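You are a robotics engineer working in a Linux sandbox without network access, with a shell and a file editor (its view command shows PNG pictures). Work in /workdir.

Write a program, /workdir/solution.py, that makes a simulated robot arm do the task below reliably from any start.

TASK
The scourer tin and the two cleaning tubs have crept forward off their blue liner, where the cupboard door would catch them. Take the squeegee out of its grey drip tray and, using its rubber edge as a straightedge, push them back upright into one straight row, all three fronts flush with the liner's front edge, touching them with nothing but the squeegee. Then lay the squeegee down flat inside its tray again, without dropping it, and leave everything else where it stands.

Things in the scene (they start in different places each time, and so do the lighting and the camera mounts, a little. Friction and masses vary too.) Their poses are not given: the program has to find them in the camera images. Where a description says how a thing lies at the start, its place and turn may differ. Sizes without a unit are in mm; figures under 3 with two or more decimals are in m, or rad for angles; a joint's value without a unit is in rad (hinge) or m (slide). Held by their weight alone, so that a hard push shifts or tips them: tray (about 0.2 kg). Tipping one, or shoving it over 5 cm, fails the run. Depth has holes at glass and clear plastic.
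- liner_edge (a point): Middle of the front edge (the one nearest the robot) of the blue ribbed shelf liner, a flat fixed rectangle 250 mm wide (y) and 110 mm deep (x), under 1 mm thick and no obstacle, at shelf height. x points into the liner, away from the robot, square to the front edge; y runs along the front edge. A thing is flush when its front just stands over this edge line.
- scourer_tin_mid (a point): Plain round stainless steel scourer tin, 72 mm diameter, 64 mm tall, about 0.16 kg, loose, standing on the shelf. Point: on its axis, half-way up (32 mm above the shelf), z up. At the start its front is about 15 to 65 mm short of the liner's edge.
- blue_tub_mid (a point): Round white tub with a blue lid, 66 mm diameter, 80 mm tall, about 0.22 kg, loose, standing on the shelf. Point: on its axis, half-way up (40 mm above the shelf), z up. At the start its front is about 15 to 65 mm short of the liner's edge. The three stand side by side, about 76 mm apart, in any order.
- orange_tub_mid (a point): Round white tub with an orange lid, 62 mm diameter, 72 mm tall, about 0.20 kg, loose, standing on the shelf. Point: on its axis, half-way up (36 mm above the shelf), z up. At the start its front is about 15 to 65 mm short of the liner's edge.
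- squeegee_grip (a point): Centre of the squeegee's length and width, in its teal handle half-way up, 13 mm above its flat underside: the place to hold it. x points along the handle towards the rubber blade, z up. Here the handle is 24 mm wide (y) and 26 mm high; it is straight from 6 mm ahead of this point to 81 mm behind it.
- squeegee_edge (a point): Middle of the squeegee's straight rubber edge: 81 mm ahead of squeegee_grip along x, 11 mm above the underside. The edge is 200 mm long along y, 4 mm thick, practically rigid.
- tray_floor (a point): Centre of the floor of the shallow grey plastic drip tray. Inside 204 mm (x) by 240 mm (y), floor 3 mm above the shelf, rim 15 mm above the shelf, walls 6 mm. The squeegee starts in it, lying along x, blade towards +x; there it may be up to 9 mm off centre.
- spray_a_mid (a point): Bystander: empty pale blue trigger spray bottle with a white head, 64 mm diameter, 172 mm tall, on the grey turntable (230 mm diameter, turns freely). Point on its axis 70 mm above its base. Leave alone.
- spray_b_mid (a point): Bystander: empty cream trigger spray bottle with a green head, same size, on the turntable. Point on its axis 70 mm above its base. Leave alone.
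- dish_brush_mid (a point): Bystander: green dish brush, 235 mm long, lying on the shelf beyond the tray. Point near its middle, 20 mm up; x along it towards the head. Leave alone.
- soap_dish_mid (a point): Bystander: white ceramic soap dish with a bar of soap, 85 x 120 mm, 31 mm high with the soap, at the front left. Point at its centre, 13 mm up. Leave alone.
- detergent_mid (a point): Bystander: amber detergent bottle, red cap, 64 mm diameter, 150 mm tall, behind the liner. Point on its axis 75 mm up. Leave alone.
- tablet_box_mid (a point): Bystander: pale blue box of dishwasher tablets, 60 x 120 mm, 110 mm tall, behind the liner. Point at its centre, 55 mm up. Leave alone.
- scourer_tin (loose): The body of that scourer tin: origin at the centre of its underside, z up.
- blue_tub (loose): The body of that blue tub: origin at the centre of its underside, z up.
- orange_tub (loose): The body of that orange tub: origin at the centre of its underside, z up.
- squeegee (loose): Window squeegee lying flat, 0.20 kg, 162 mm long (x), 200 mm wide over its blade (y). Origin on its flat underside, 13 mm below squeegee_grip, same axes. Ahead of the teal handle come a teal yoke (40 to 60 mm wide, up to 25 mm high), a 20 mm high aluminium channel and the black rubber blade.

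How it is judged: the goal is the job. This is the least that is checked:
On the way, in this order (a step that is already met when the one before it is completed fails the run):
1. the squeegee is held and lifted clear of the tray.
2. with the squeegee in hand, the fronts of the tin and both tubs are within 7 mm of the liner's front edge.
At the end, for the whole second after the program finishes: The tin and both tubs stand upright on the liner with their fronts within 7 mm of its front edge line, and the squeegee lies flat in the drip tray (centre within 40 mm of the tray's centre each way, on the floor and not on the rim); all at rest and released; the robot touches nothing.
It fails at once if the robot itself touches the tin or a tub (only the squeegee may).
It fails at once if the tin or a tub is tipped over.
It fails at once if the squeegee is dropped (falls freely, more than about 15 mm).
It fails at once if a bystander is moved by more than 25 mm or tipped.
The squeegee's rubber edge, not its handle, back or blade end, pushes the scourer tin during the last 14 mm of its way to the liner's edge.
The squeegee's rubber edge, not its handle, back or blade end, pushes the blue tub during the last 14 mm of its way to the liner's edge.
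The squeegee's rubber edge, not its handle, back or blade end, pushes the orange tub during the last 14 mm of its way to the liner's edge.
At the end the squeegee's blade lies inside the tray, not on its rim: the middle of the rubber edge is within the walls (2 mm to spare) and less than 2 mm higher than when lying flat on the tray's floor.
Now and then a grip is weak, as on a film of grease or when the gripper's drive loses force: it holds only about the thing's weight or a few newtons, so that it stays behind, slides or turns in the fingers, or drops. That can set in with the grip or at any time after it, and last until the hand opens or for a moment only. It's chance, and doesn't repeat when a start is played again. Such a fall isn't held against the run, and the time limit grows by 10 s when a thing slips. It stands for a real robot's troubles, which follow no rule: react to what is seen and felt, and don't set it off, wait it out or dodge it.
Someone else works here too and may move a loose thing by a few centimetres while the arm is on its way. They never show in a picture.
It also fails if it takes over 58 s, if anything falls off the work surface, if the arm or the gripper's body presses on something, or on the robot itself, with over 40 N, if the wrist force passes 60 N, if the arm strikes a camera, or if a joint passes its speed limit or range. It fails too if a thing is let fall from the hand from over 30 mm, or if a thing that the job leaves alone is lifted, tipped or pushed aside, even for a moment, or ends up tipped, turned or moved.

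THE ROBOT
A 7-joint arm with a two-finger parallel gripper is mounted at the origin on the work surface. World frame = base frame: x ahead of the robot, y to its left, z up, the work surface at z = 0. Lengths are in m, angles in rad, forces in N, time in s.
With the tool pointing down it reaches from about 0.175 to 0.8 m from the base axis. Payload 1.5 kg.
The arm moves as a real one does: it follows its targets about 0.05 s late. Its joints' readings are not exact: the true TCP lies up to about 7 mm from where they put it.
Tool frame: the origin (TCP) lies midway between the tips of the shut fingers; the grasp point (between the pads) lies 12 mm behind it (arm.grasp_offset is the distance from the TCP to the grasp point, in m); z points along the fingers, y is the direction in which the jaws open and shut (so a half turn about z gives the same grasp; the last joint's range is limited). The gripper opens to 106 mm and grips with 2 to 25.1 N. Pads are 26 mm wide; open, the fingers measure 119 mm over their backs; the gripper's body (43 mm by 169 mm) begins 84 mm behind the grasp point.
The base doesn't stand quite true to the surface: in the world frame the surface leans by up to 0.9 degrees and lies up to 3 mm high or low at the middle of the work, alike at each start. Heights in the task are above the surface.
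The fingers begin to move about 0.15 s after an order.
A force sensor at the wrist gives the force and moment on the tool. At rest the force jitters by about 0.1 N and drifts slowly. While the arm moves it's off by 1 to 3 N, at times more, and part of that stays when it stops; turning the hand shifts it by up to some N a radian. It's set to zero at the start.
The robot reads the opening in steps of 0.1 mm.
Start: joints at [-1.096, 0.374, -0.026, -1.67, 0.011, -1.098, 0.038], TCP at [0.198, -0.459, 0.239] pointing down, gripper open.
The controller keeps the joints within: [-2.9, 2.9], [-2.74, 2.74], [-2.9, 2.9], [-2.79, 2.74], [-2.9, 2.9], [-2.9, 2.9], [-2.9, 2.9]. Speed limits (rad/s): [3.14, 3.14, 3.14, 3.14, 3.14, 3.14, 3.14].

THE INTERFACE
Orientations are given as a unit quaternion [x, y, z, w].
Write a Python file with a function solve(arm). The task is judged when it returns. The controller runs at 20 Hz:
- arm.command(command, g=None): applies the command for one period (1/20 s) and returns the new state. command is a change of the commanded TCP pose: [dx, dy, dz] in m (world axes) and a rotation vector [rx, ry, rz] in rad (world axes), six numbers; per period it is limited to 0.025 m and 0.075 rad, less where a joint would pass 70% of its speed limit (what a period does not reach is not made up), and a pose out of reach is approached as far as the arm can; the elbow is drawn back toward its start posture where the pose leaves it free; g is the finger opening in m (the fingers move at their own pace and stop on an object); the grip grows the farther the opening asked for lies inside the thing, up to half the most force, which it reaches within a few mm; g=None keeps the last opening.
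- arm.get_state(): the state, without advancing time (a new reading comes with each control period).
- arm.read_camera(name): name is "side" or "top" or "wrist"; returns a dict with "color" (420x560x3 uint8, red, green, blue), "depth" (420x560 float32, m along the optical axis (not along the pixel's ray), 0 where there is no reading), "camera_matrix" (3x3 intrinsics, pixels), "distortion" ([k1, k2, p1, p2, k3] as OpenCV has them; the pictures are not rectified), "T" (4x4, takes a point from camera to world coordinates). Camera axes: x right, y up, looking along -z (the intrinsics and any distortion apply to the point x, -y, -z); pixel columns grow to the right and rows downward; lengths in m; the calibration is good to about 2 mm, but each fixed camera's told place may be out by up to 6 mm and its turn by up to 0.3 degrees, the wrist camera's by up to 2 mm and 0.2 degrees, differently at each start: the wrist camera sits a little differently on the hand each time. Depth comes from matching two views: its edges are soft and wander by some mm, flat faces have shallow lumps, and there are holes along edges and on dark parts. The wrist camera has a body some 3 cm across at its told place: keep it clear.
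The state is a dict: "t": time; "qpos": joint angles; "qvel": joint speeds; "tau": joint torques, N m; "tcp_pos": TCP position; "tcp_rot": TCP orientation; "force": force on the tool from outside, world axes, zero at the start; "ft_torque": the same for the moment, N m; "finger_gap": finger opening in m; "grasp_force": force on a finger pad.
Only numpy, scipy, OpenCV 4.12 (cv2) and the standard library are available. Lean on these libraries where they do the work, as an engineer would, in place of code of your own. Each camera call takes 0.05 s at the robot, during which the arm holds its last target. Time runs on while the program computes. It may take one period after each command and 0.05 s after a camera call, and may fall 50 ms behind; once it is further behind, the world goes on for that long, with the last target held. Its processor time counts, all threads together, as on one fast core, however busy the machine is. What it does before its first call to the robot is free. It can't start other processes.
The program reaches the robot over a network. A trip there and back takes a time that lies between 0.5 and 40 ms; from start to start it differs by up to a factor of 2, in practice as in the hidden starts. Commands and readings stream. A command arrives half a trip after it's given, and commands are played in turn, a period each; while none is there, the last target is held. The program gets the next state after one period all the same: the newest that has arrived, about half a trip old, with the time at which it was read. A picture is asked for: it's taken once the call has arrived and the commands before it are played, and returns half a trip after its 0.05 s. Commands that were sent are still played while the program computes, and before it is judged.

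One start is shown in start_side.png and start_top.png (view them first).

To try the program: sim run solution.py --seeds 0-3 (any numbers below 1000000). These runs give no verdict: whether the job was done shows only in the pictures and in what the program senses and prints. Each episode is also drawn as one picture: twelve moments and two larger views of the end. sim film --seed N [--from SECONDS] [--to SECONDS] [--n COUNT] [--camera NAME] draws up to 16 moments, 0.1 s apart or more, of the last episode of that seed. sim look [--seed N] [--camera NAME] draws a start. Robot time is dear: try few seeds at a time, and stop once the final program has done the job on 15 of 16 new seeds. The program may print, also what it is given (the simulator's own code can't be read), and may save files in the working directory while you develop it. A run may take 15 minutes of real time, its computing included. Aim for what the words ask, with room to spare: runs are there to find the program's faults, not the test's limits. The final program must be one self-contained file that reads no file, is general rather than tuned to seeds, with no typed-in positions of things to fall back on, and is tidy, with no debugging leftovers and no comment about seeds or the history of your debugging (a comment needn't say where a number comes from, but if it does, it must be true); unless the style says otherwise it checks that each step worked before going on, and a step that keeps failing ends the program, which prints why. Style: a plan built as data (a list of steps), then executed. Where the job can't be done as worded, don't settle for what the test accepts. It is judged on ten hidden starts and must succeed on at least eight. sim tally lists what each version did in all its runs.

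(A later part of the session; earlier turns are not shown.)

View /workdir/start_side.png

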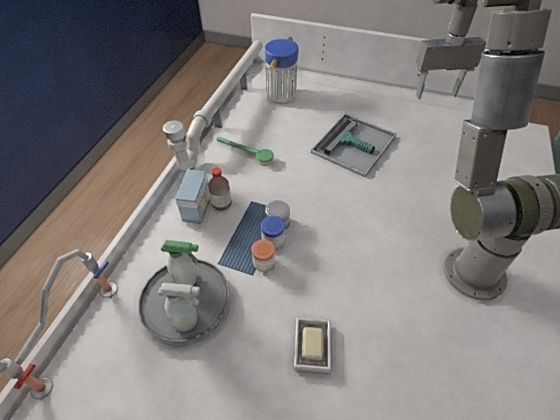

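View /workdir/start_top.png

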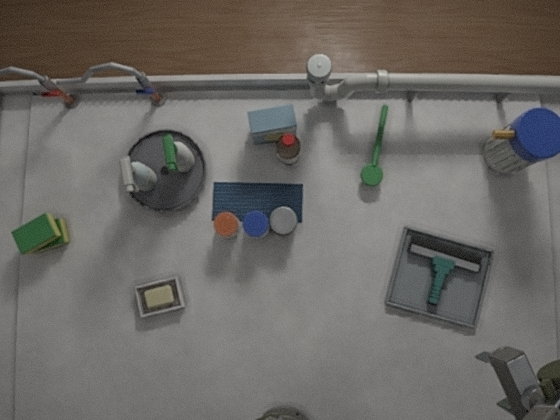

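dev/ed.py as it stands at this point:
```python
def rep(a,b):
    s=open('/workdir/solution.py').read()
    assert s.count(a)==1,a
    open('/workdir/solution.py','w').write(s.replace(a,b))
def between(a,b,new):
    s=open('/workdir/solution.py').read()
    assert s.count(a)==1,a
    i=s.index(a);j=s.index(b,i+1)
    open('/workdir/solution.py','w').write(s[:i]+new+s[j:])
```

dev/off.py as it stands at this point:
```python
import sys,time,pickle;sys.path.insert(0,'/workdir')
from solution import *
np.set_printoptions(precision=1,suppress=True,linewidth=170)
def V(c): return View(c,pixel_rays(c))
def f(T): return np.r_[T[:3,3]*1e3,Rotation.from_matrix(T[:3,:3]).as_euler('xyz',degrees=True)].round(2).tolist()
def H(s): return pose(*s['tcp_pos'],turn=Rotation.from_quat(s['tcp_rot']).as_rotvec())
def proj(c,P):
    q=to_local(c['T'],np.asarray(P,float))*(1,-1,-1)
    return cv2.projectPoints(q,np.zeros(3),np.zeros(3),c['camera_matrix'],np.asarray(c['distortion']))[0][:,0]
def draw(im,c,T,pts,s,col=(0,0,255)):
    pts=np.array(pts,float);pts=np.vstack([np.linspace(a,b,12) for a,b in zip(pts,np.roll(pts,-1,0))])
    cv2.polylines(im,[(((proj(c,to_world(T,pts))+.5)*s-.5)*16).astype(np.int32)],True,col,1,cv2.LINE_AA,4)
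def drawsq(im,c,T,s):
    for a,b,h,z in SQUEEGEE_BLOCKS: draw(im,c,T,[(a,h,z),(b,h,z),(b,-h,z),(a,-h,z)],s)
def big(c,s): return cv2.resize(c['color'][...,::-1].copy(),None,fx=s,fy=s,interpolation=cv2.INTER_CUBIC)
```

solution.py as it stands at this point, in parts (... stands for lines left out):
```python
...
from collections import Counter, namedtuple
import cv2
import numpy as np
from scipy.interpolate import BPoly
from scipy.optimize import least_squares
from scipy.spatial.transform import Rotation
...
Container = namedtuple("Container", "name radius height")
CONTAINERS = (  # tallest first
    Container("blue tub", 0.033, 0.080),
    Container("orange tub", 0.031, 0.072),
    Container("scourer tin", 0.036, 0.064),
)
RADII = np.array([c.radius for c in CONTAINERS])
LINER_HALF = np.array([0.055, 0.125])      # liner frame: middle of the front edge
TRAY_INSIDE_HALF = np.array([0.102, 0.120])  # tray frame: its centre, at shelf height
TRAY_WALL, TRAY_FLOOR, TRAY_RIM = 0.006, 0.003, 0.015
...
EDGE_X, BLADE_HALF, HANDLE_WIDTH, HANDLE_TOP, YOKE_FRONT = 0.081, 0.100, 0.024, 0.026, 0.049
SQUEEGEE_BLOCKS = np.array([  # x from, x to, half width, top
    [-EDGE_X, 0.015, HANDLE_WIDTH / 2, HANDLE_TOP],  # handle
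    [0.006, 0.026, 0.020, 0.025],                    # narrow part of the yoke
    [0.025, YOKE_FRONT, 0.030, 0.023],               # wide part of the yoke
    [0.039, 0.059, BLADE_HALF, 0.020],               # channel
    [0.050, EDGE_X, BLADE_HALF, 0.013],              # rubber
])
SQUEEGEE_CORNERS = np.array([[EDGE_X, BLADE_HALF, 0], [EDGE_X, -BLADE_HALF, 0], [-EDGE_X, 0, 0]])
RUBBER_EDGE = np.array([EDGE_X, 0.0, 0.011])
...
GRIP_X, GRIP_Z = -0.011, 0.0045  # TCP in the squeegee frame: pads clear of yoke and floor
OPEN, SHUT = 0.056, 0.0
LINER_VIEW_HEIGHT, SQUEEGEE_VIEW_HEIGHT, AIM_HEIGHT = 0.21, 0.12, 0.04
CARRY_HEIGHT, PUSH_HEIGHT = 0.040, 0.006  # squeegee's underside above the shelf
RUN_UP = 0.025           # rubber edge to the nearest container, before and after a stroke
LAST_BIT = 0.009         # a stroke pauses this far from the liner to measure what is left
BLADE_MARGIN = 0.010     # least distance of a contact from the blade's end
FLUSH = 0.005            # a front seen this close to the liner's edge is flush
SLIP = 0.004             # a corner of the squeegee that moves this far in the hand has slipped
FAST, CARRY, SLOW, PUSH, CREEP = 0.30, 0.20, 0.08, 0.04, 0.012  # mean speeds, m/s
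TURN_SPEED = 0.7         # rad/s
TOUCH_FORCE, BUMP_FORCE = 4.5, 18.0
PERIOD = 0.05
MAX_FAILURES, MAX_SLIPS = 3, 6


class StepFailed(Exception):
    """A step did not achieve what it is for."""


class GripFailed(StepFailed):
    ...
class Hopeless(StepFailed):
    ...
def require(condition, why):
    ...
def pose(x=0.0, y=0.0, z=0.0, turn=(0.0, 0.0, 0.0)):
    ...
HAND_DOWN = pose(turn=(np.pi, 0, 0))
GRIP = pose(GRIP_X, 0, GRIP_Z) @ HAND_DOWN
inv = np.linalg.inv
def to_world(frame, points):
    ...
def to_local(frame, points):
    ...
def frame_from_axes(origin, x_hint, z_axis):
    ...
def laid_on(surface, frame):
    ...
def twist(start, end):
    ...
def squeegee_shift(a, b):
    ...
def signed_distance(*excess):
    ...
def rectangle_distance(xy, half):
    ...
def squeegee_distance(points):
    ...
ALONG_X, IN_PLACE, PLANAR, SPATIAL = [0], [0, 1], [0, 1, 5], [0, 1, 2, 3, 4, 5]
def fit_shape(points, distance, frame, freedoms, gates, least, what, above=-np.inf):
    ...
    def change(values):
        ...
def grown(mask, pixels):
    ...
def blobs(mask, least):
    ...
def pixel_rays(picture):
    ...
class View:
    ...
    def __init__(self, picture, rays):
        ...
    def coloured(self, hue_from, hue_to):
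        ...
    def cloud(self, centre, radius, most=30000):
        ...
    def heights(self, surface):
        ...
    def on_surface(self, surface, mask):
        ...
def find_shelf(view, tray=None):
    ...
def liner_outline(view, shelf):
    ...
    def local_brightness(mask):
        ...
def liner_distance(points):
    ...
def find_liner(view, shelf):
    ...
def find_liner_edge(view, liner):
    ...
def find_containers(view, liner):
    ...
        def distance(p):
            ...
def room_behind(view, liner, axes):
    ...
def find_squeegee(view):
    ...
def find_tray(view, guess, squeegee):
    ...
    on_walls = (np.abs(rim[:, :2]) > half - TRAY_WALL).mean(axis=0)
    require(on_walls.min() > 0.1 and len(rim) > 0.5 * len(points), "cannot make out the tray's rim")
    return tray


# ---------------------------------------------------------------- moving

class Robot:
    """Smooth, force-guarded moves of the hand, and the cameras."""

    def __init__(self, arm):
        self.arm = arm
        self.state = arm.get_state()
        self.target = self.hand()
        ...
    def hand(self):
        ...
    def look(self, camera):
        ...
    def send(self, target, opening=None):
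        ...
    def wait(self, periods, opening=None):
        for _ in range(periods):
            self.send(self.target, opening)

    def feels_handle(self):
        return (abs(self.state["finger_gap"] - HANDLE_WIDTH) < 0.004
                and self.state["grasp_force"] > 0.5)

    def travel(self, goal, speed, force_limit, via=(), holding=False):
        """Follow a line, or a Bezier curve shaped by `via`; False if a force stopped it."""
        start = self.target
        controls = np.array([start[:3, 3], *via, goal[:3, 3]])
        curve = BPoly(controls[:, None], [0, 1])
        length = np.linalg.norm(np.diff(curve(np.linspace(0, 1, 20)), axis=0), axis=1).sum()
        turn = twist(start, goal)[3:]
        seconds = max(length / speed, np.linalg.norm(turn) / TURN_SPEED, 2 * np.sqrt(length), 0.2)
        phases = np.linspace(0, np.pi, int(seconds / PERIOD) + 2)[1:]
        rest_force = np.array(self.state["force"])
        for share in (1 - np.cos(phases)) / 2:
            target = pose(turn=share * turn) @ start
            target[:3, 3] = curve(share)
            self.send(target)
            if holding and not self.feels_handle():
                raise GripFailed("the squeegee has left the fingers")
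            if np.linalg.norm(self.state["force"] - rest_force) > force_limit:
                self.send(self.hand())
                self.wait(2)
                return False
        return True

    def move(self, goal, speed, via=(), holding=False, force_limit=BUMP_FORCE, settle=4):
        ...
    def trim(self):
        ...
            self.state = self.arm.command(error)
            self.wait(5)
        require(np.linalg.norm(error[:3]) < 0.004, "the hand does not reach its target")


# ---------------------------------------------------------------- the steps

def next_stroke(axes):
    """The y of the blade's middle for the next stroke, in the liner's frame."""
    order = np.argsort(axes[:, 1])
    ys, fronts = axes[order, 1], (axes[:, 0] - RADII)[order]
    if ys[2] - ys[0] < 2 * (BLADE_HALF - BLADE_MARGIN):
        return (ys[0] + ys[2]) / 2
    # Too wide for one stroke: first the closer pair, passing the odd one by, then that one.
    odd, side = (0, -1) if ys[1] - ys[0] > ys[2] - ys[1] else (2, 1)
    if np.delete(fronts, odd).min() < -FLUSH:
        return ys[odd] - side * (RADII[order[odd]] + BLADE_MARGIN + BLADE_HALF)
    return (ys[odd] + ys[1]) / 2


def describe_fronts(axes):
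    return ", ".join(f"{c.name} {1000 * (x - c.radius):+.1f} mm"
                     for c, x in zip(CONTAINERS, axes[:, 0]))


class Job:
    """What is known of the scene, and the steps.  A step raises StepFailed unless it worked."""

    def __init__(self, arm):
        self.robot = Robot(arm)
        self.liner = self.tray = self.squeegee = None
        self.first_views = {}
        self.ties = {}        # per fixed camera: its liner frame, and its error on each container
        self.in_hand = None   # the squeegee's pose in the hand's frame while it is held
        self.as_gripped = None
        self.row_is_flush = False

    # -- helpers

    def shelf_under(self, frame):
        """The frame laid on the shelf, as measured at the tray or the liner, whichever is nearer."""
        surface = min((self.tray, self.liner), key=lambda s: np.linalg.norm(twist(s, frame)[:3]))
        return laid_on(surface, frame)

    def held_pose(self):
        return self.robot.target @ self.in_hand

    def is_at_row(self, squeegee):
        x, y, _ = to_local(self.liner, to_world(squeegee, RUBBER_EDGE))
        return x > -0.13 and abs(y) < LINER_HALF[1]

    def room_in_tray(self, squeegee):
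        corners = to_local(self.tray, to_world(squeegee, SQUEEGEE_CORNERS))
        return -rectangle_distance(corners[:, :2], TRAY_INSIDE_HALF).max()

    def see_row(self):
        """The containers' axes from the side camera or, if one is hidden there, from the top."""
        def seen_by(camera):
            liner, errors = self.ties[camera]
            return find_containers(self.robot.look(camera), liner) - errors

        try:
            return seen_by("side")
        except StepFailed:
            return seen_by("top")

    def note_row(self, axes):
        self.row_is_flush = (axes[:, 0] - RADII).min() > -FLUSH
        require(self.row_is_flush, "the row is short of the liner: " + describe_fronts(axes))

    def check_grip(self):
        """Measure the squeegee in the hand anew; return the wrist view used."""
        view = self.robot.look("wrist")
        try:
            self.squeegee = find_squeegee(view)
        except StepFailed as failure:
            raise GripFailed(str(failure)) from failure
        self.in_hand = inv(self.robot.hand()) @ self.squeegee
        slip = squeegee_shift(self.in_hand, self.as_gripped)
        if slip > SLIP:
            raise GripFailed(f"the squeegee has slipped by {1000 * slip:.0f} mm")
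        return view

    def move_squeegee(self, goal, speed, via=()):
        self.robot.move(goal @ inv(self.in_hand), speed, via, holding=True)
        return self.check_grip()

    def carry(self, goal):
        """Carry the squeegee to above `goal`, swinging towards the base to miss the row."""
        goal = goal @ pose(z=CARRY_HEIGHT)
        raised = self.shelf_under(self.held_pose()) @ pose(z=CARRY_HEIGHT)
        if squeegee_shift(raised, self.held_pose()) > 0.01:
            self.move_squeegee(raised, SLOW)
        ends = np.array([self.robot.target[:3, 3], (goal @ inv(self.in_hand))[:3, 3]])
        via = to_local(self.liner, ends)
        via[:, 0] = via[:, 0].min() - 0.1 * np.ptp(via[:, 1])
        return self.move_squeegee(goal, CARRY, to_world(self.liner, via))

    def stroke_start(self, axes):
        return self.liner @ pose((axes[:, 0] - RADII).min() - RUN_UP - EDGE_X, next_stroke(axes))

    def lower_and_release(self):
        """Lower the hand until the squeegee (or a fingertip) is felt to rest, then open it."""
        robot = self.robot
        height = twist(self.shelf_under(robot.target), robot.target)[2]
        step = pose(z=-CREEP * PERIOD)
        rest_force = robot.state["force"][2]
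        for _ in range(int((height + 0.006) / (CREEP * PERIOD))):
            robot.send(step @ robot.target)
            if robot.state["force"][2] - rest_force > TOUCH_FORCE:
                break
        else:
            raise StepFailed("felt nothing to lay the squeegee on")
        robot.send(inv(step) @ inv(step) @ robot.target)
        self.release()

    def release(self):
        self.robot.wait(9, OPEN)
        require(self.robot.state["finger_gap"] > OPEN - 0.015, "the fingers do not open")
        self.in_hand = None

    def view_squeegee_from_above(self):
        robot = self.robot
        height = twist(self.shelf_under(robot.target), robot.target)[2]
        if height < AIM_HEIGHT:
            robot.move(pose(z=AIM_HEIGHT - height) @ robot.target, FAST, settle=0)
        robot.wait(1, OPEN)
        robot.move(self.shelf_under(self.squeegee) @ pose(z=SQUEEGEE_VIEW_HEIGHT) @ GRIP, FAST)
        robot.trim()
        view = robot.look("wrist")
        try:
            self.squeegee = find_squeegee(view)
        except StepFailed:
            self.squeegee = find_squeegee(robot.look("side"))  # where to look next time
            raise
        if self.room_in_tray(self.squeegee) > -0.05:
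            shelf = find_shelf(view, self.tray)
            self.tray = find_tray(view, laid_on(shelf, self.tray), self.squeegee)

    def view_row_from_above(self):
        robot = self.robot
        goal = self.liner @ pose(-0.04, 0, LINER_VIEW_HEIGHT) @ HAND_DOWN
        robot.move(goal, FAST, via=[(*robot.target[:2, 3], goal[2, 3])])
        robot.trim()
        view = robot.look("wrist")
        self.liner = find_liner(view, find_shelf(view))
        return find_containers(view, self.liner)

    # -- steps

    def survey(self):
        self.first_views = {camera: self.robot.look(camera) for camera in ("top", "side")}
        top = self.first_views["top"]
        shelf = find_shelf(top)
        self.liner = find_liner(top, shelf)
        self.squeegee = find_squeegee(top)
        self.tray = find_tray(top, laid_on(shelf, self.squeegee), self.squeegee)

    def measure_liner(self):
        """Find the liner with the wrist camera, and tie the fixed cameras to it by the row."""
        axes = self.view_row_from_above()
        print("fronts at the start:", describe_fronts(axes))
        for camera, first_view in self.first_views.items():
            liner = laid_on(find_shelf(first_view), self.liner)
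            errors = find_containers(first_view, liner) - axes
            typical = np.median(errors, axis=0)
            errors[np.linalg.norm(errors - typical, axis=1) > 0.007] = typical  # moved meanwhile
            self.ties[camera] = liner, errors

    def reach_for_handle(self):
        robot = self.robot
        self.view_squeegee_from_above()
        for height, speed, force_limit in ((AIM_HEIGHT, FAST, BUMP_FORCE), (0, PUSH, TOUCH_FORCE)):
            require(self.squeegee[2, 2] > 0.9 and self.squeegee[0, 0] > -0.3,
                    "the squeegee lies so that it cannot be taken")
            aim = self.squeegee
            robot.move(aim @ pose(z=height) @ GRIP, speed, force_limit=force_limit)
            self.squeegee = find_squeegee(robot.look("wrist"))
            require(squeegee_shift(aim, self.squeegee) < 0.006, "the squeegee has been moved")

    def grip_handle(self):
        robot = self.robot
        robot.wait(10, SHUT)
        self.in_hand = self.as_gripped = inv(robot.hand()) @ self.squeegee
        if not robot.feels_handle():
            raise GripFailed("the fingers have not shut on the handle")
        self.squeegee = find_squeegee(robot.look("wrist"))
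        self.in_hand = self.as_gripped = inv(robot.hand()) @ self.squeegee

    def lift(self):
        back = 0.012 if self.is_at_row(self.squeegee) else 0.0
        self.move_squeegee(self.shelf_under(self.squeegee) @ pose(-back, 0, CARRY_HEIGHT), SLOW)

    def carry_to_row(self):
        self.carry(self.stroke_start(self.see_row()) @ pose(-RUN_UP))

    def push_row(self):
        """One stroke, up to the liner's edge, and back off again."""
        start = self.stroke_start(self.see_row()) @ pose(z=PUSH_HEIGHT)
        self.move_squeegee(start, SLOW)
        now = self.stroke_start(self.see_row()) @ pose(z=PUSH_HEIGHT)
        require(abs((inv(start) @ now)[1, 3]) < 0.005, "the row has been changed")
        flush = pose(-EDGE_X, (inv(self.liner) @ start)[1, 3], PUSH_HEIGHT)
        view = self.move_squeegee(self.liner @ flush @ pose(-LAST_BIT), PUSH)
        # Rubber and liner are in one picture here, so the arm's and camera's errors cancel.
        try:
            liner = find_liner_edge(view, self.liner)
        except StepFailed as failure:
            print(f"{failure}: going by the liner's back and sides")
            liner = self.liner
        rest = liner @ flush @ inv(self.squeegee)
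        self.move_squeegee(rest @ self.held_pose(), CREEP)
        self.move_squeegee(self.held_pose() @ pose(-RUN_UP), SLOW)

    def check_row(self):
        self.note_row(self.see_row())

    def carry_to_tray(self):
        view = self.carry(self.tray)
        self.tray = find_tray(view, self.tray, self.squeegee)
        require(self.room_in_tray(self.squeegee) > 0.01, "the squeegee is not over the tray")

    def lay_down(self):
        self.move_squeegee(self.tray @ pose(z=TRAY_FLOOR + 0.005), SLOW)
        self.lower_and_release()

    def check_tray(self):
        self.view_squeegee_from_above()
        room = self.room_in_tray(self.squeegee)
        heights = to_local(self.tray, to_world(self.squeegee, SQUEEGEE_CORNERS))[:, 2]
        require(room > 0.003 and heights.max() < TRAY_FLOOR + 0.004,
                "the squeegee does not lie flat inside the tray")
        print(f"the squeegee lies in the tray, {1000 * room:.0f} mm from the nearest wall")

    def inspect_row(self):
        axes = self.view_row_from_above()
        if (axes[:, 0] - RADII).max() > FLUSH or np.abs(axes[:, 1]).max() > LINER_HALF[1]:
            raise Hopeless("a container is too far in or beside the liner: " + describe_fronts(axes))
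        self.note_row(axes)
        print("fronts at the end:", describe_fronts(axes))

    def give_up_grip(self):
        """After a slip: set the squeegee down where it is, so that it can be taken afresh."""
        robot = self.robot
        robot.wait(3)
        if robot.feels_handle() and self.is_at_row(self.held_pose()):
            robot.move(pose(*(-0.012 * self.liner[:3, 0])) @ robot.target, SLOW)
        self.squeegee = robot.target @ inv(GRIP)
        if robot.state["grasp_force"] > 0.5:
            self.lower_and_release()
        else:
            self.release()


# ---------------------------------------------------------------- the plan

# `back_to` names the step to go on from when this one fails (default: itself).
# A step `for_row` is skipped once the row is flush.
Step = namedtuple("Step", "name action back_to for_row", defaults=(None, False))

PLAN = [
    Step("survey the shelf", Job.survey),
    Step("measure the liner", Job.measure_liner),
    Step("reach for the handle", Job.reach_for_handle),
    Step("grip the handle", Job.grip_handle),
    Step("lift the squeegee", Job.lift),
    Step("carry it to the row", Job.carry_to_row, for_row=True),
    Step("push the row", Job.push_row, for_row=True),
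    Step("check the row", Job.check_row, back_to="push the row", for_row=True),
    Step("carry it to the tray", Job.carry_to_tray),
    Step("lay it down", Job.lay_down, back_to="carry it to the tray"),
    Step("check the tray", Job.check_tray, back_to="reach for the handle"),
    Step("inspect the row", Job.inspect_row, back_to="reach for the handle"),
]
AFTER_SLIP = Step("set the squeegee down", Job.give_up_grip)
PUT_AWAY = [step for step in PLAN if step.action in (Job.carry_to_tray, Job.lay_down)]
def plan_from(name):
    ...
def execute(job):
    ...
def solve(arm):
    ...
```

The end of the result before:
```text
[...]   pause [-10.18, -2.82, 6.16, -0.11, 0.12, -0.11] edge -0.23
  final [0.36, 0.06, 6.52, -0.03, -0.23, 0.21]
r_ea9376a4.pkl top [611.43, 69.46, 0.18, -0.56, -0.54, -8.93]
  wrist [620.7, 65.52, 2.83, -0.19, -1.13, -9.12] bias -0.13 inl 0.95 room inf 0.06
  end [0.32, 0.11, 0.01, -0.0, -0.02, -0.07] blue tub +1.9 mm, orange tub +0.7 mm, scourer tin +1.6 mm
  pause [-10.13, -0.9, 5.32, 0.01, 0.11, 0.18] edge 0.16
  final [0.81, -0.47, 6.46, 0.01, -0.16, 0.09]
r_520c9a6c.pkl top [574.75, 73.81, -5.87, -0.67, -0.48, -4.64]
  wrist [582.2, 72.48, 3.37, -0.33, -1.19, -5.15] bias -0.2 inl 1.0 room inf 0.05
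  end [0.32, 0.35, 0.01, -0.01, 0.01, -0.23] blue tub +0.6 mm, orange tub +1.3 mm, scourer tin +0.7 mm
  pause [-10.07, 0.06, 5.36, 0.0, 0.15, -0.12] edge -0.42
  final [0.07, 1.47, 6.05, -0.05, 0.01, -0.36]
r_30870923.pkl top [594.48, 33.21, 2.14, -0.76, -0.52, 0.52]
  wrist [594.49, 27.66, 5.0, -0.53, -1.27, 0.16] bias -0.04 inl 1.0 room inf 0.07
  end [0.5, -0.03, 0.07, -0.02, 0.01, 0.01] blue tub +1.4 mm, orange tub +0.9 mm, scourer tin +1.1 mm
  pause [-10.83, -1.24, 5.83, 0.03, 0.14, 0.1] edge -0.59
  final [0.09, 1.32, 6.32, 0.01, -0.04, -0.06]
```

```bash
cd /workdir/dev; python3 - <<'E'
from ed import *
rep('''SLIP = 0.004             # a corner of the squeegee that moves this far in the hand has slipped
''','''SLIP = 0.003             # a corner of the squeegee that moves this far in the hand has slipped
BAD_SLIP = 0.012         # a slip of more than this calls for a new grip
''')
rep("TOUCH_FORCE, BUMP_FORCE = 4.5, 18.0","TOUCH_FORCE, FLATTEN_FORCE, BUMP_FORCE = 4.5, 10.0, 18.0")
rep("MAX_FAILURES, MAX_SLIPS = 3, 6","MAX_FAILURES, MAX_SLIPS = 4, 7")
rep('''class Robot:''','''class Path:
    """Poses from start to goal along a line, or along a Bezier curve shaped by `via`."""

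    def __init__(self, start, goal, via=()):
        self.start = start
        self.turn = twist(start, goal)[3:]
        self.curve = BPoly(np.array([start[:3, 3], *via, goal[:3, 3]])[:, None], [0, 1])

    def at(self, share):
        result = pose(turn=share * self.turn) @ self.start
        result[:3, 3] = self.curve(share)
        return result

    def distances(self, shares):
        """The way travelled from the first of the shares to each of them."""
        return np.r_[0, np.linalg.norm(np.diff(self.curve(shares), axis=0), axis=1).cumsum()]


class Robot:''')
between("    def travel(","    def trim(",'''    def follow(self, path, speed, part=(0, 1), load=None, force_limit=BUMP_FORCE, settle=4):
        """Take the hand, or the `load` (a pose in the hand's frame), along part of a path."""
        first, last = part
        length = path.distances(np.linspace(first, last, 20))[-1]
        angle = np.linalg.norm(path.turn) * (last - first)
        seconds = max(length / speed, angle / TURN_SPEED, 2 * np.sqrt(length), 0.2)
        phases = np.linspace(0, np.pi, int(seconds / PERIOD) + 2)[1:]
        # The load may have been measured anew since the last move: blend over to its new pose.
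        to_hand = Path(inv(path.at(first)) @ self.target, pose() if load is None else inv(load))
        rest_force = np.array(self.state["force"])
        for share in (1 - np.cos(phases)) / 2:
            self.send(path.at(first + share * (last - first)) @ to_hand.at(share))
            if load is not None and not self.feels_handle():
                raise GripFailed("the squeegee has left the fingers")
            if np.linalg.norm(self.state["force"] - rest_force) > force_limit:
                self.send(self.hand())
                self.wait(4)
                raise StepFailed("met an unexpected force")
        self.wait(settle)

    def move(self, goal, speed, via=(), **options):
        self.follow(Path(self.target, goal, via), speed, **options)

''')
rep("        if slip > SLIP:\n","        if slip > BAD_SLIP:\n")
between("    def move_squeegee(","    def stroke_start",'''    def move_squeegee(self, goal, speed):
        """Take the squeegee to `goal`, making up for a small slip; return the view there."""
        for _ in range(2):
            before = self.in_hand
            self.robot.follow(Path(self.held_pose(), goal), speed, load=before)
            view = self.check_grip()
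            slip = squeegee_shift(before, self.in_hand)
            if slip < SLIP:
                return view
            print(f"making up for a slip of {1000 * slip:.0f} mm")
        raise GripFailed("the squeegee goes on slipping")

    def stops_at_rim(self, path):
        """Shares of the path just before and after the blade first crosses the tray's rim."""
        shares = np.linspace(0, 1, 80)
        ends = np.array([to_world(path.at(s), SQUEEGEE_CORNERS[:2]) for s in shares])
        inside = (np.abs(to_local(self.tray, ends)[..., :2]) < TRAY_INSIDE_HALF).all(axis=2)
        crossed = (inside != inside[0]).any(axis=1)
        if not crossed.any():
            return []
        way = path.distances(shares)
        stops = way[crossed.argmax()] + np.array([-0.025, 0.025])
        return np.interp(stops[(stops > 0.02) & (stops < way[-1] - 0.02)], way, shares)

    def carry(self, goal):
        """Carry the squeegee to above `goal`, swinging towards the base to miss the row.

        The grip is checked at the rim, where a drooping blade would catch and drag the tray.
        """
        raised = self.shelf_under(self.held_pose()) @ pose(z=CARRY_HEIGHT)
        if squeegee_shift(raised, self.held_pose()) > 0.01:
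            self.move_squeegee(raised, SLOW)
        start, goal = self.held_pose(), goal @ pose(z=CARRY_HEIGHT)
        via = to_local(self.liner, np.array([start[:3, 3], goal[:3, 3]]))
        via[:, 0] = via[:, 0].min() - 0.1 * np.ptp(via[:, 1])
        path = Path(start, goal, to_world(self.liner, via))
        stops = [0, *self.stops_at_rim(path), 1]
        for part in zip(stops, stops[1:]):
            self.robot.follow(path, CARRY, part, load=self.in_hand)
            view = self.check_grip()
        return view

''')
between("    def lower_and_release(","    def release(",'''    def lower_and_release(self, force):
        """Lower the hand until the squeegee (or a fingertip) is felt to rest, then open it."""
        robot = self.robot
        step = pose(z=-CREEP * PERIOD)
        rest_force = robot.state["force"][2]
        while robot.state["force"][2] - rest_force < force and robot.state["grasp_force"] > 0.5:
            require(self.hand_height() > -0.008, "felt nothing to lay the squeegee on")
            robot.send(step @ robot.target)
        robot.send(inv(step @ step) @ robot.target)  # the arm is that far behind its target
        self.release()

''')
rep('''    def held_pose(self):''','''    def hand_height(self):
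        return twist(self.shelf_under(self.robot.target), self.robot.target)[2]

    def held_pose(self):''')
rep('''        height = twist(self.shelf_under(robot.target), robot.target)[2]
        if height < AIM_HEIGHT:
            robot.move(pose(z=AIM_HEIGHT - height) @ robot.target, FAST, settle=0)
''','''        if self.hand_height() < AIM_HEIGHT:
            robot.move(pose(z=AIM_HEIGHT - self.hand_height()) @ robot.target, FAST, settle=0)
''')
rep('''        print("fronts at the start:", describe_fronts(axes))
''','''        print("fronts at the start:", describe_fronts(axes))
        room = room_behind(view, self.liner, axes)
        self.stop_x = np.clip(room - 0.002, -0.003, 0)
        if self.stop_x < 0:
            print(f"only {1000 * room:.1f} mm of room behind the row once it is flush")
''')
rep('''        axes = self.view_row_from_above()
        print(''','''        view, axes = self.view_row_from_above()
        print(''')
rep('''        axes = self.view_row_from_above()
        if''','''        _, axes = self.view_row_from_above()
        if''')
rep("        return find_containers(view, self.liner)\n","        return view, find_containers(view, self.liner)\n")
rep("        self.row_is_flush = False\n","        self.stop_x = 0.0     # where a stroke ends, in the liner's frame\n        self.row_is_flush = False\n")
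rep("flush = pose(-EDGE_X, ","flush = pose(self.stop_x - EDGE_X, ")
rep('''    def reach_for_handle(self):
        robot = self.robot
        self.view_squeegee_from_above()
        for height, speed, force_limit in ((AIM_HEIGHT, FAST, BUMP_FORCE), (0, PUSH, TOUCH_FORCE)):
''','''    def reach_for_handle(self):
        robot = self.robot
        stages = [(0, PUSH, TOUCH_FORCE)]
        if not self.handle_is_between_fingers():
            self.view_squeegee_from_above()
            stages.insert(0, (AIM_HEIGHT, FAST, BUMP_FORCE))
        for height, speed, force_limit in stages:
''')
rep('''    def view_squeegee_from_above(self):''','''    def handle_is_between_fingers(self):
        if self.hand_height() > HANDLE_TOP:
            return False
        try:
            self.squeegee = find_squeegee(self.robot.look("wrist"))
        except StepFailed:
            return False
        offset = twist(self.robot.hand(), self.squeegee @ GRIP)
        return np.linalg.norm(offset[:3]) < 0.02 and np.linalg.norm(offset[3:]) < 0.2

    def view_squeegee_from_above(self):''')
between("    def give_up_grip","# ------",'''    def give_up_grip(self):
        """After a slip: set the squeegee down where it is, so that it can be taken afresh."""
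        robot = self.robot
        robot.wait(2)
        self.squeegee = robot.target @ inv(GRIP)
        if robot.feels_handle() and self.is_at_row(self.squeegee):
            robot.move(pose(*(-0.012 * self.liner[:3, 0])) @ robot.target, PUSH, settle=2)
        self.lower_and_release(FLATTEN_FORCE)


''')
rep("        self.lower_and_release()\n","        self.lower_and_release(TOUCH_FORCE)\n")
E
cd ..; cat solution.py dev/tail.py > dev/run.py; sim run dev/run.py --seeds 7;  sim run dev/run.py --seeds 10-13
```

```text
seed 7: ran (27.85 s, 0.62 s of it while the program computed)
  peaks (forces smoothed over 0.04 s; joint_speed as a share of its limit): {'wrist_N': 9.86, 'joint_speed': 0.36}
  printed:
      3.4 fronts at the start: blue tub -24.9 mm, orange tub -44.2 mm, scourer tin -52.9 mm
      3.4 only -3.2 mm of room behind the row once it is flush
     24.2 the squeegee lies in the tray, 20 mm from the nearest wall
     26.5 fronts at the end: blue tub -2.1 mm, orange tub -2.4 mm, scourer tin -1.2 mm
     26.5 done
    dev/r_89ac6ef7.pkl
seed 7 drawn, picture: /workdir/pics/film_11_7.png
1 run
seed 10: ran (26.29 s, 0.99 s of it while the program computed)
  peaks (forces smoothed over 0.04 s; joint_speed as a share of its limit): {'wrist_N': 9.66, 'joint_speed': 0.35}
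  printed:
      3.3 fronts at the start: blue tub -36.6 mm, orange tub -35.0 mm, scourer tin -44.6 mm
     23.1 the squeegee lies in the tray, 19 mm from the nearest wall
     24.9 fronts at the end: blue tub +0.3 mm, orange tub +0.8 mm, scourer tin +1.1 mm
     24.9 done
    dev/r_95c27447.pkl
seed 11: ran (27.74 s, 0.8 s of it while the program computed)
  peaks (forces smoothed over 0.04 s; joint_speed as a share of its limit): {'wrist_N': 8.83, 'joint_speed': 0.32}
  printed:
      3.2 fronts at the start: blue tub -52.7 mm, orange tub -15.3 mm, scourer tin -36.0 mm
     24.5 the squeegee lies in the tray, 18 mm from the nearest wall
     26.4 fronts at the end: blue tub +0.9 mm, orange tub +0.8 mm, scourer tin +2.2 mm
     26.4 done
    dev/r_922cb9a5.pkl
seed 12: ran (29.67 s, 0.83 s of it while the program computed)
  peaks (forces smoothed over 0.04 s; joint_speed as a share of its limit): {'wrist_N': 8.47, 'joint_speed': 0.41}
  printed:
      3.3 fronts at the start: blue tub -55.7 mm, orange tub -18.7 mm, scourer tin -47.6 mm
     25.6 the squeegee lies in the tray, 19 mm from the nearest wall
     28.4 fronts at the end: blue tub +0.9 mm, orange tub +0.8 mm, scourer tin +1.0 mm
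     28.4 done
    dev/r_7c4b088b.pkl
seed 13: ran (27.92 s, 0.88 s of it while the program computed)
  peaks (forces smoothed over 0.04 s; joint_speed as a share of its limit): {'wrist_N': 9.31, 'joint_speed': 0.34}
  printed:
      3.4 fronts at the start: blue tub -20.7 mm, orange tub -55.3 mm, scourer tin -59.9 mm
     23.9 the squeegee lies in the tray, 17 mm from the nearest wall
     26.6 fronts at the end: blue tub +0.9 mm, orange tub +1.0 mm, scourer tin +0.2 mm
     26.6 done
    dev/r_a3af8ead.pkl
seed 10 drawn, picture: /workdir/pics/film_15_10.png
seed 11 drawn, picture: /workdir/pics/film_15_11.png
seed 12 drawn, picture: /workdir/pics/film_15_12.png
seed 13 drawn, picture: /workdir/pics/film_15_13.png
4 run
```

```bash
cd /workdir/dev; cat > t5.py <<'E'
from off import *
S,C=pickle.load(open(sys.argv[1],'rb'));W=[c for t,n,s,c in C if n=='wrist'];ims=[]
for c in (W[0],W[-1]):
    v=V(c);l=find_liner(v,find_shelf(v));a=find_containers(v,l);P=to_local(l,v.cloud(l[:3,3],.2,10**6))*1e3
    print(a*1e3)
    for z0,z1 in((15,40),(40,64),(84,104)):
        q=P[(P[:,2]>z0)&(P[:,2]<z1)&(P[:,1]>60)&(P[:,1]<150)&(P[:,0]>40)&(P[:,0]<110)&(np.hypot(*(P[:,:2]-a[2]*1e3).T)>(42 if z0<80 else 0))]
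        k=np.polyfit(q[:,1]-100,q[:,0],1);print(z0,len(q),k.round(3).tolist(),'sd',np.std(q[:,0]-np.polyval(k,q[:,1]-100)).round(2),'gap',((np.polyval(k,a[2,1]*1e3-100)-a[2,0]*1e3)/np.hypot(1,k[0])-36).round(2))
    ims.append(big(c,3)[:620,300:1280])
cv2.imwrite('../m.png',np.hstack(ims))
print([round(float(s['force'][0]),1) for t,s in S if t=='push the row'][::2])
E
python3 t5.py r_89ac6ef7.pkl
```

View /workdir/m.png

```text
[[  8.1   0.2]
 [-13.2 -73.5]
 [-16.9  76.7]]
15 324 [-0.192, 64.659] sd 0.41 gap 48.48
40 466 [-0.192, 64.564] sd 0.58 gap 48.39
84 631 [-0.191, 64.731] sd 0.27 gap 48.55
[[ 30.9   2.4]
 [ 28.6 -71.1]
 [ 34.8  74.2]]
15 148 [-0.12, 62.022] sd 3.45 gap -5.94
40 194 [-0.156, 63.95] sd 0.32 gap -3.28
84 579 [-0.2, 65.159] sd 0.34 gap -1.21
[-0.9, -1.7, -1.0, -0.5, -0.9, -1.0, -1.0, -0.7, -0.8, -0.9, -0.5, -1.0, -0.7, -1.0, -0.6, -1.6, -1.1, -2.4, -1.3, -1.7, -1.9, -1.9, -1.8, -1.8, -1.7, -1.8, -2.1, -2.1, -2.0, -2.1, -2.1, -1.7, -2.0, -2.0, -3.0, -3.1, -3.2, -2.6, 1.6, -1.0, -1.6, -0.3]
```

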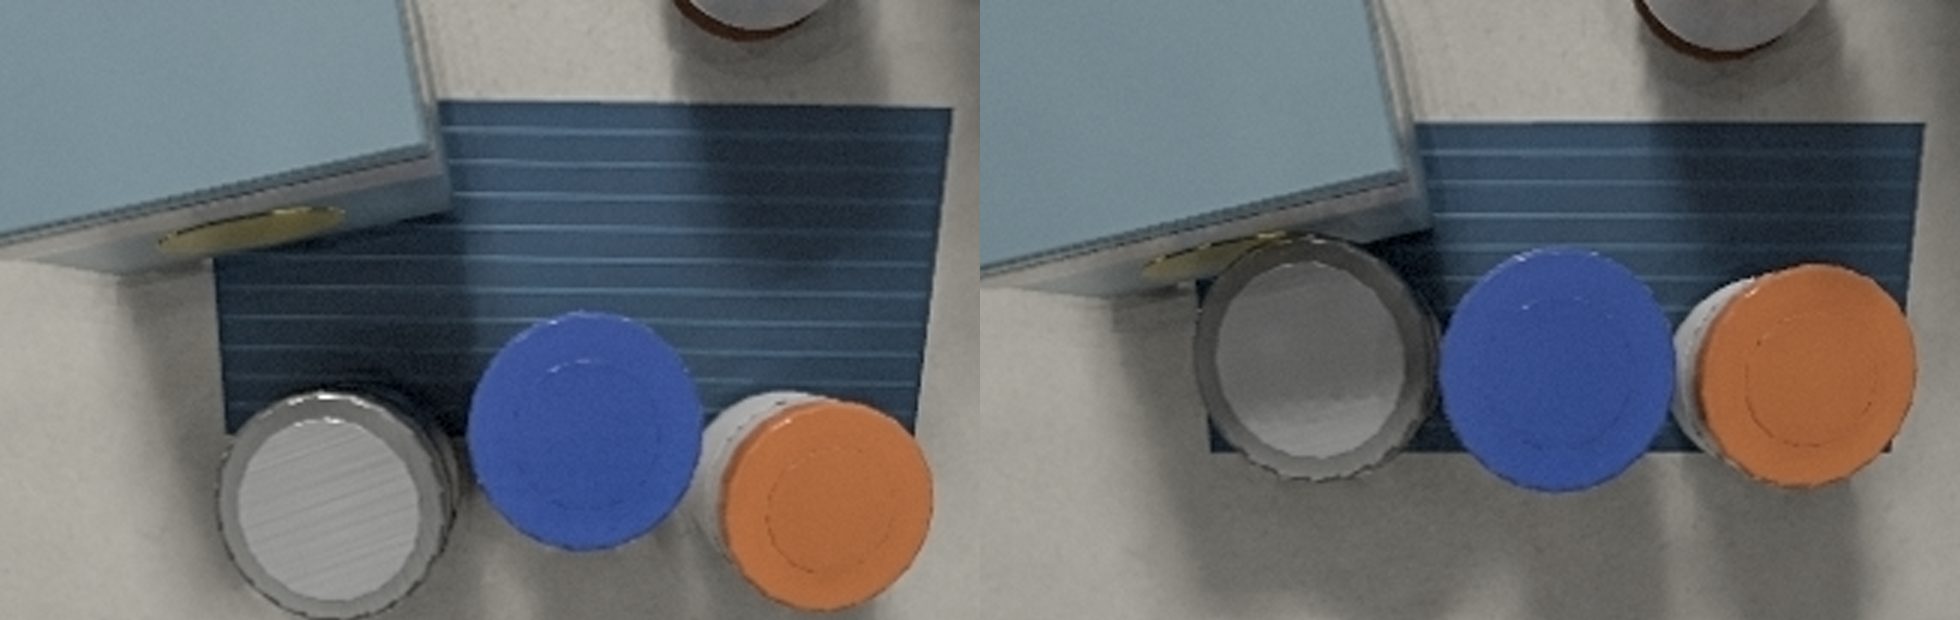

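```bash
cd /workdir/dev; python3 - <<'E'
from ed import *
between("        room = room_behind(view","    def reach_for_handle",'''        self.stop_x = min(room_behind(view, self.liner, axes) - BACK_GAP, 0.0)
        if self.stop_x < 0:
            print(f"something stands close behind the row: to leave it where it is, "
                  f"the row will stay {-1000 * self.stop_x:.1f} mm short of flush")

''')
rep("FLUSH = 0.005 ","BACK_GAP = 0.0015        # kept between the row and whatever stands behind it\nFLUSH = 0.005 ")
rep(".min() > -FLUSH",".min() > self.stop_x - FLUSH")
rep("def next_stroke(axes):","def next_stroke(axes, stop_x):")
rep(".min() < -FLUSH",".min() < stop_x - FLUSH")
rep("        return self.liner @ pose((axes[:, 0] - RADII).min() - RUN_UP - EDGE_X, next_stroke(axes))\n",
"        nearest = (axes[:, 0] - RADII).min()\n        return self.liner @ pose(nearest - RUN_UP - EDGE_X, next_stroke(axes, self.stop_x))\n")
E
cat > t6.py <<'E'
from off import *
import glob,os
for fn in sys.argv[1:] or sorted(glob.glob('r_*.pkl'),key=os.path.getmtime):
    S,C=pickle.load(open(fn,'rb'));W=[(t,c) for t,n,s,c in C if n=='wrist']
    if not W: continue
    v=V(W[0][1]);l=find_liner(v,find_shelf(v));room=room_behind(v,l,find_containers(v,l))
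    q0=find_squeegee(V(C[0][3]));v1=V(W[1][1]);q1=find_squeegee(v1)
    t1=find_tray(v1,laid_on(find_shelf(v1,q1),q1),q1);v2=V([c for t,c in W if t=='check the tray'][-1]);t2=find_tray(v2,t1,find_squeegee(v2))
    sd=[V(c) for t,n,s,c in C if n=='side'];ls=laid_on(find_shelf(sd[0]),l);A=[find_containers(x,ls) for x in sd]
    print(fn,'sq',twist(q0,q1)[[0,1,5]]*1e3,'tray',twist(t1,t2)[[0,1,5]]*1e3,'row',round(abs(A[-2]-A[0]).max()*1e3,1),'sidefronts',(A[-1]-A[0]+find_containers(v,l))[:,0]*1e3-RADII*1e3,'room',round(room*1e3,0))
E
python3 t6.py
cat > inj.py <<'E'

_cmd=_Rec.command
def _inj(s,c,g=None):
    st=s.a.get_state();step=s._step()
    if not hasattr(s,'todo'): s.todo=list(_FAULTS);s.n=0;s.last=None;s.g=None
    if step!=s.last: s.last=step;s.p0=st['tcp_pos'].copy()
    if g is not None: s.g=g
    if s.todo and step==s.todo[0][0] and np.linalg.norm((st['tcp_pos']-s.p0)[:2])>s.todo[0][1]:
        s.n=s.todo.pop(0)[2];print('INJECT',step)
    if s.n:
        s.n-=1;g=0.032 if s.n else s.g
    return _cmd(s,c,g)
_Rec.command=_inj
E
cd ..; (cat solution.py dev/tail.py dev/inj.py; echo "_FAULTS=[('carry it to the row',.07,4),('push the row',.065,4),('carry it to the tray',.30,4)]") > dev/run_inj.py; sim run dev/run_inj.py --seeds 14-15
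```

```text
r_f5b47112.pkl sq [-0.9 -5.3 -7.1] tray [-0.   0.3 -2.4] row 1.7 sidefronts [0.6 0.7 1.6] room 35.0
r_3d24c55d.pkl sq [ 1.2 -0.2  2.3] tray [-0.1 -0.1 -1. ] row 4.4 sidefronts [0.  2.4 2.9] room inf
r_4c4f2bcf.pkl sq [ 4.1 -6.2 -2.4] tray [ 0.3 -0.5 -0.5] row 1.3 sidefronts [-0.2  2.1  2.2] room 40.0
r_c678ef6a.pkl sq [  2.6   1.7 -11. ] tray [ 0.1 -0.   0.4] row 1.0 sidefronts [ 0.2  0.6 -0.8] room 58.0
r_ea9376a4.pkl sq [ 7.  -9.1 -8. ] tray [ 0.1 -0.2  1.1] row 1.1 sidefronts [ 2.5  0.4 -0.2] room inf
r_520c9a6c.pkl sq [  5.8  -4.4 -26.5] tray [ 0.3 -0.3  1.2] row 1.9 sidefronts [3.  1.3 3. ] room inf
r_30870923.pkl sq [-2.5 -7.1 -0.7] tray [ 0.   0.  -2.2] row 1.2 sidefronts [ 0.6  0.3 -0.2] room inf
r_89ac6ef7.pkl sq [  0.9  -3.5 -11.6] tray [0.1 0.1 0.6] row 0.5 sidefronts [-2.6 -2.1 -2.5] room -3.0
r_95c27447.pkl sq [  1.5  -5.  -22.6] tray [ 0.2 -0.1 -0.6] row 1.5 sidefronts [-1.7  2.   1.8] room 17.0
r_a3af8ead.pkl sq [ -5.9 -11.3 -14. ] tray [-0.2 -0.4 -1.8] row 3.4 sidefronts [ 1.3 -1.4 -4.7] room 41.0
r_7c4b088b.pkl sq [ 6.  -8.1 -1.7] tray [ 0.1 -0.4 -0.7] row 1.2 sidefronts [0.1 1.1 2.1] room inf
r_922cb9a5.pkl sq [ 6.9 -5.2 -6.4] tray [0.1 0.  1.7] row 1.7 sidefronts [0.7 3.3 3.4] room inf
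seed 14: stopped at 9.22 s: the program stopped with an error, or used up its computing time (9.22 s, 0.33 s of it while the program computed)
  peaks (forces smoothed over 0.04 s; joint_speed as a share of its limit): {'wrist_N': 8.86, 'joint_speed': 0.28}
  printed:
    Traceback (most recent call last):
      File "/workdir/dev/run_inj.py", line 829, in solve
        _solve(r)
        ~~~~~~^^^
      File "/workdir/dev/run_inj.py", line 797, in solve
        reason = execute(job)
      File "/workdir/dev/run_inj.py", line 826, in execute
        def execute(j): jobs.append(j);return ex(j)
                                              ~~^^^
      File "/workdir/dev/run_inj.py", line 777, in execute
        step.action(job)
        ~~~~~~~~~~~^^^^^
      File "/workdir/dev/run_inj.py", line 684, in carry_to_row
        self.carry(self.stroke_start(self.see_row()) @ pose(-RUN_UP))
                                     ~~~~~~~~~~~~^^
      File "/workdir/dev/run_inj.py", line 518, in see_row
        return seen_by("side")
      File "/workdir/dev/run_inj.py", line 514, in seen_by
        liner, errors = self.ties[camera]
                        ~~~~~~~~~^^^^^^^^
    KeyError: 'side'
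      3.3 fronts at the start: blue tub -34.2 mm, orange tub -29.9 mm, scourer tin -43.1 mm
    dev/r_fe7ac0da.pkl
seed 15: stopped at 8.63 s: the program stopped with an error, or used up its computing time (8.63 s, 0.18 s of it while the program computed)
  peaks (forces smoothed over 0.04 s; joint_speed as a share of its limit): {'wrist_N': 8.6, 'joint_speed': 0.35}
  printed:
    Traceback (most recent call last):
      File "/workdir/dev/run_inj.py", line 829, in solve
        _solve(r)
        ~~~~~~^^^
      File "/workdir/dev/run_inj.py", line 797, in solve
        reason = execute(job)
      File "/workdir/dev/run_inj.py", line 826, in execute
        def execute(j): jobs.append(j);return ex(j)
                                              ~~^^^
      File "/workdir/dev/run_inj.py", line 777, in execute
        step.action(job)
        ~~~~~~~~~~~^^^^^
      File "/workdir/dev/run_inj.py", line 684, in carry_to_row
        self.carry(self.stroke_start(self.see_row()) @ pose(-RUN_UP))
                                     ~~~~~~~~~~~~^^
      File "/workdir/dev/run_inj.py", line 518, in see_row
        return seen_by("side")
      File "/workdir/dev/run_inj.py", line 514, in seen_by
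        liner, errors = self.ties[camera]
                        ~~~~~~~~~^^^^^^^^
    KeyError: 'side'
      3.2 fronts at the start: blue tub -34.6 mm, orange tub -35.8 mm, scourer tin -43.1 mm
    dev/r_56d9033b.pkl
seed 14 drawn, picture: /workdir/pics/film_17_14.png
seed 15 drawn, picture: /workdir/pics/film_17_15.png
2 run
```

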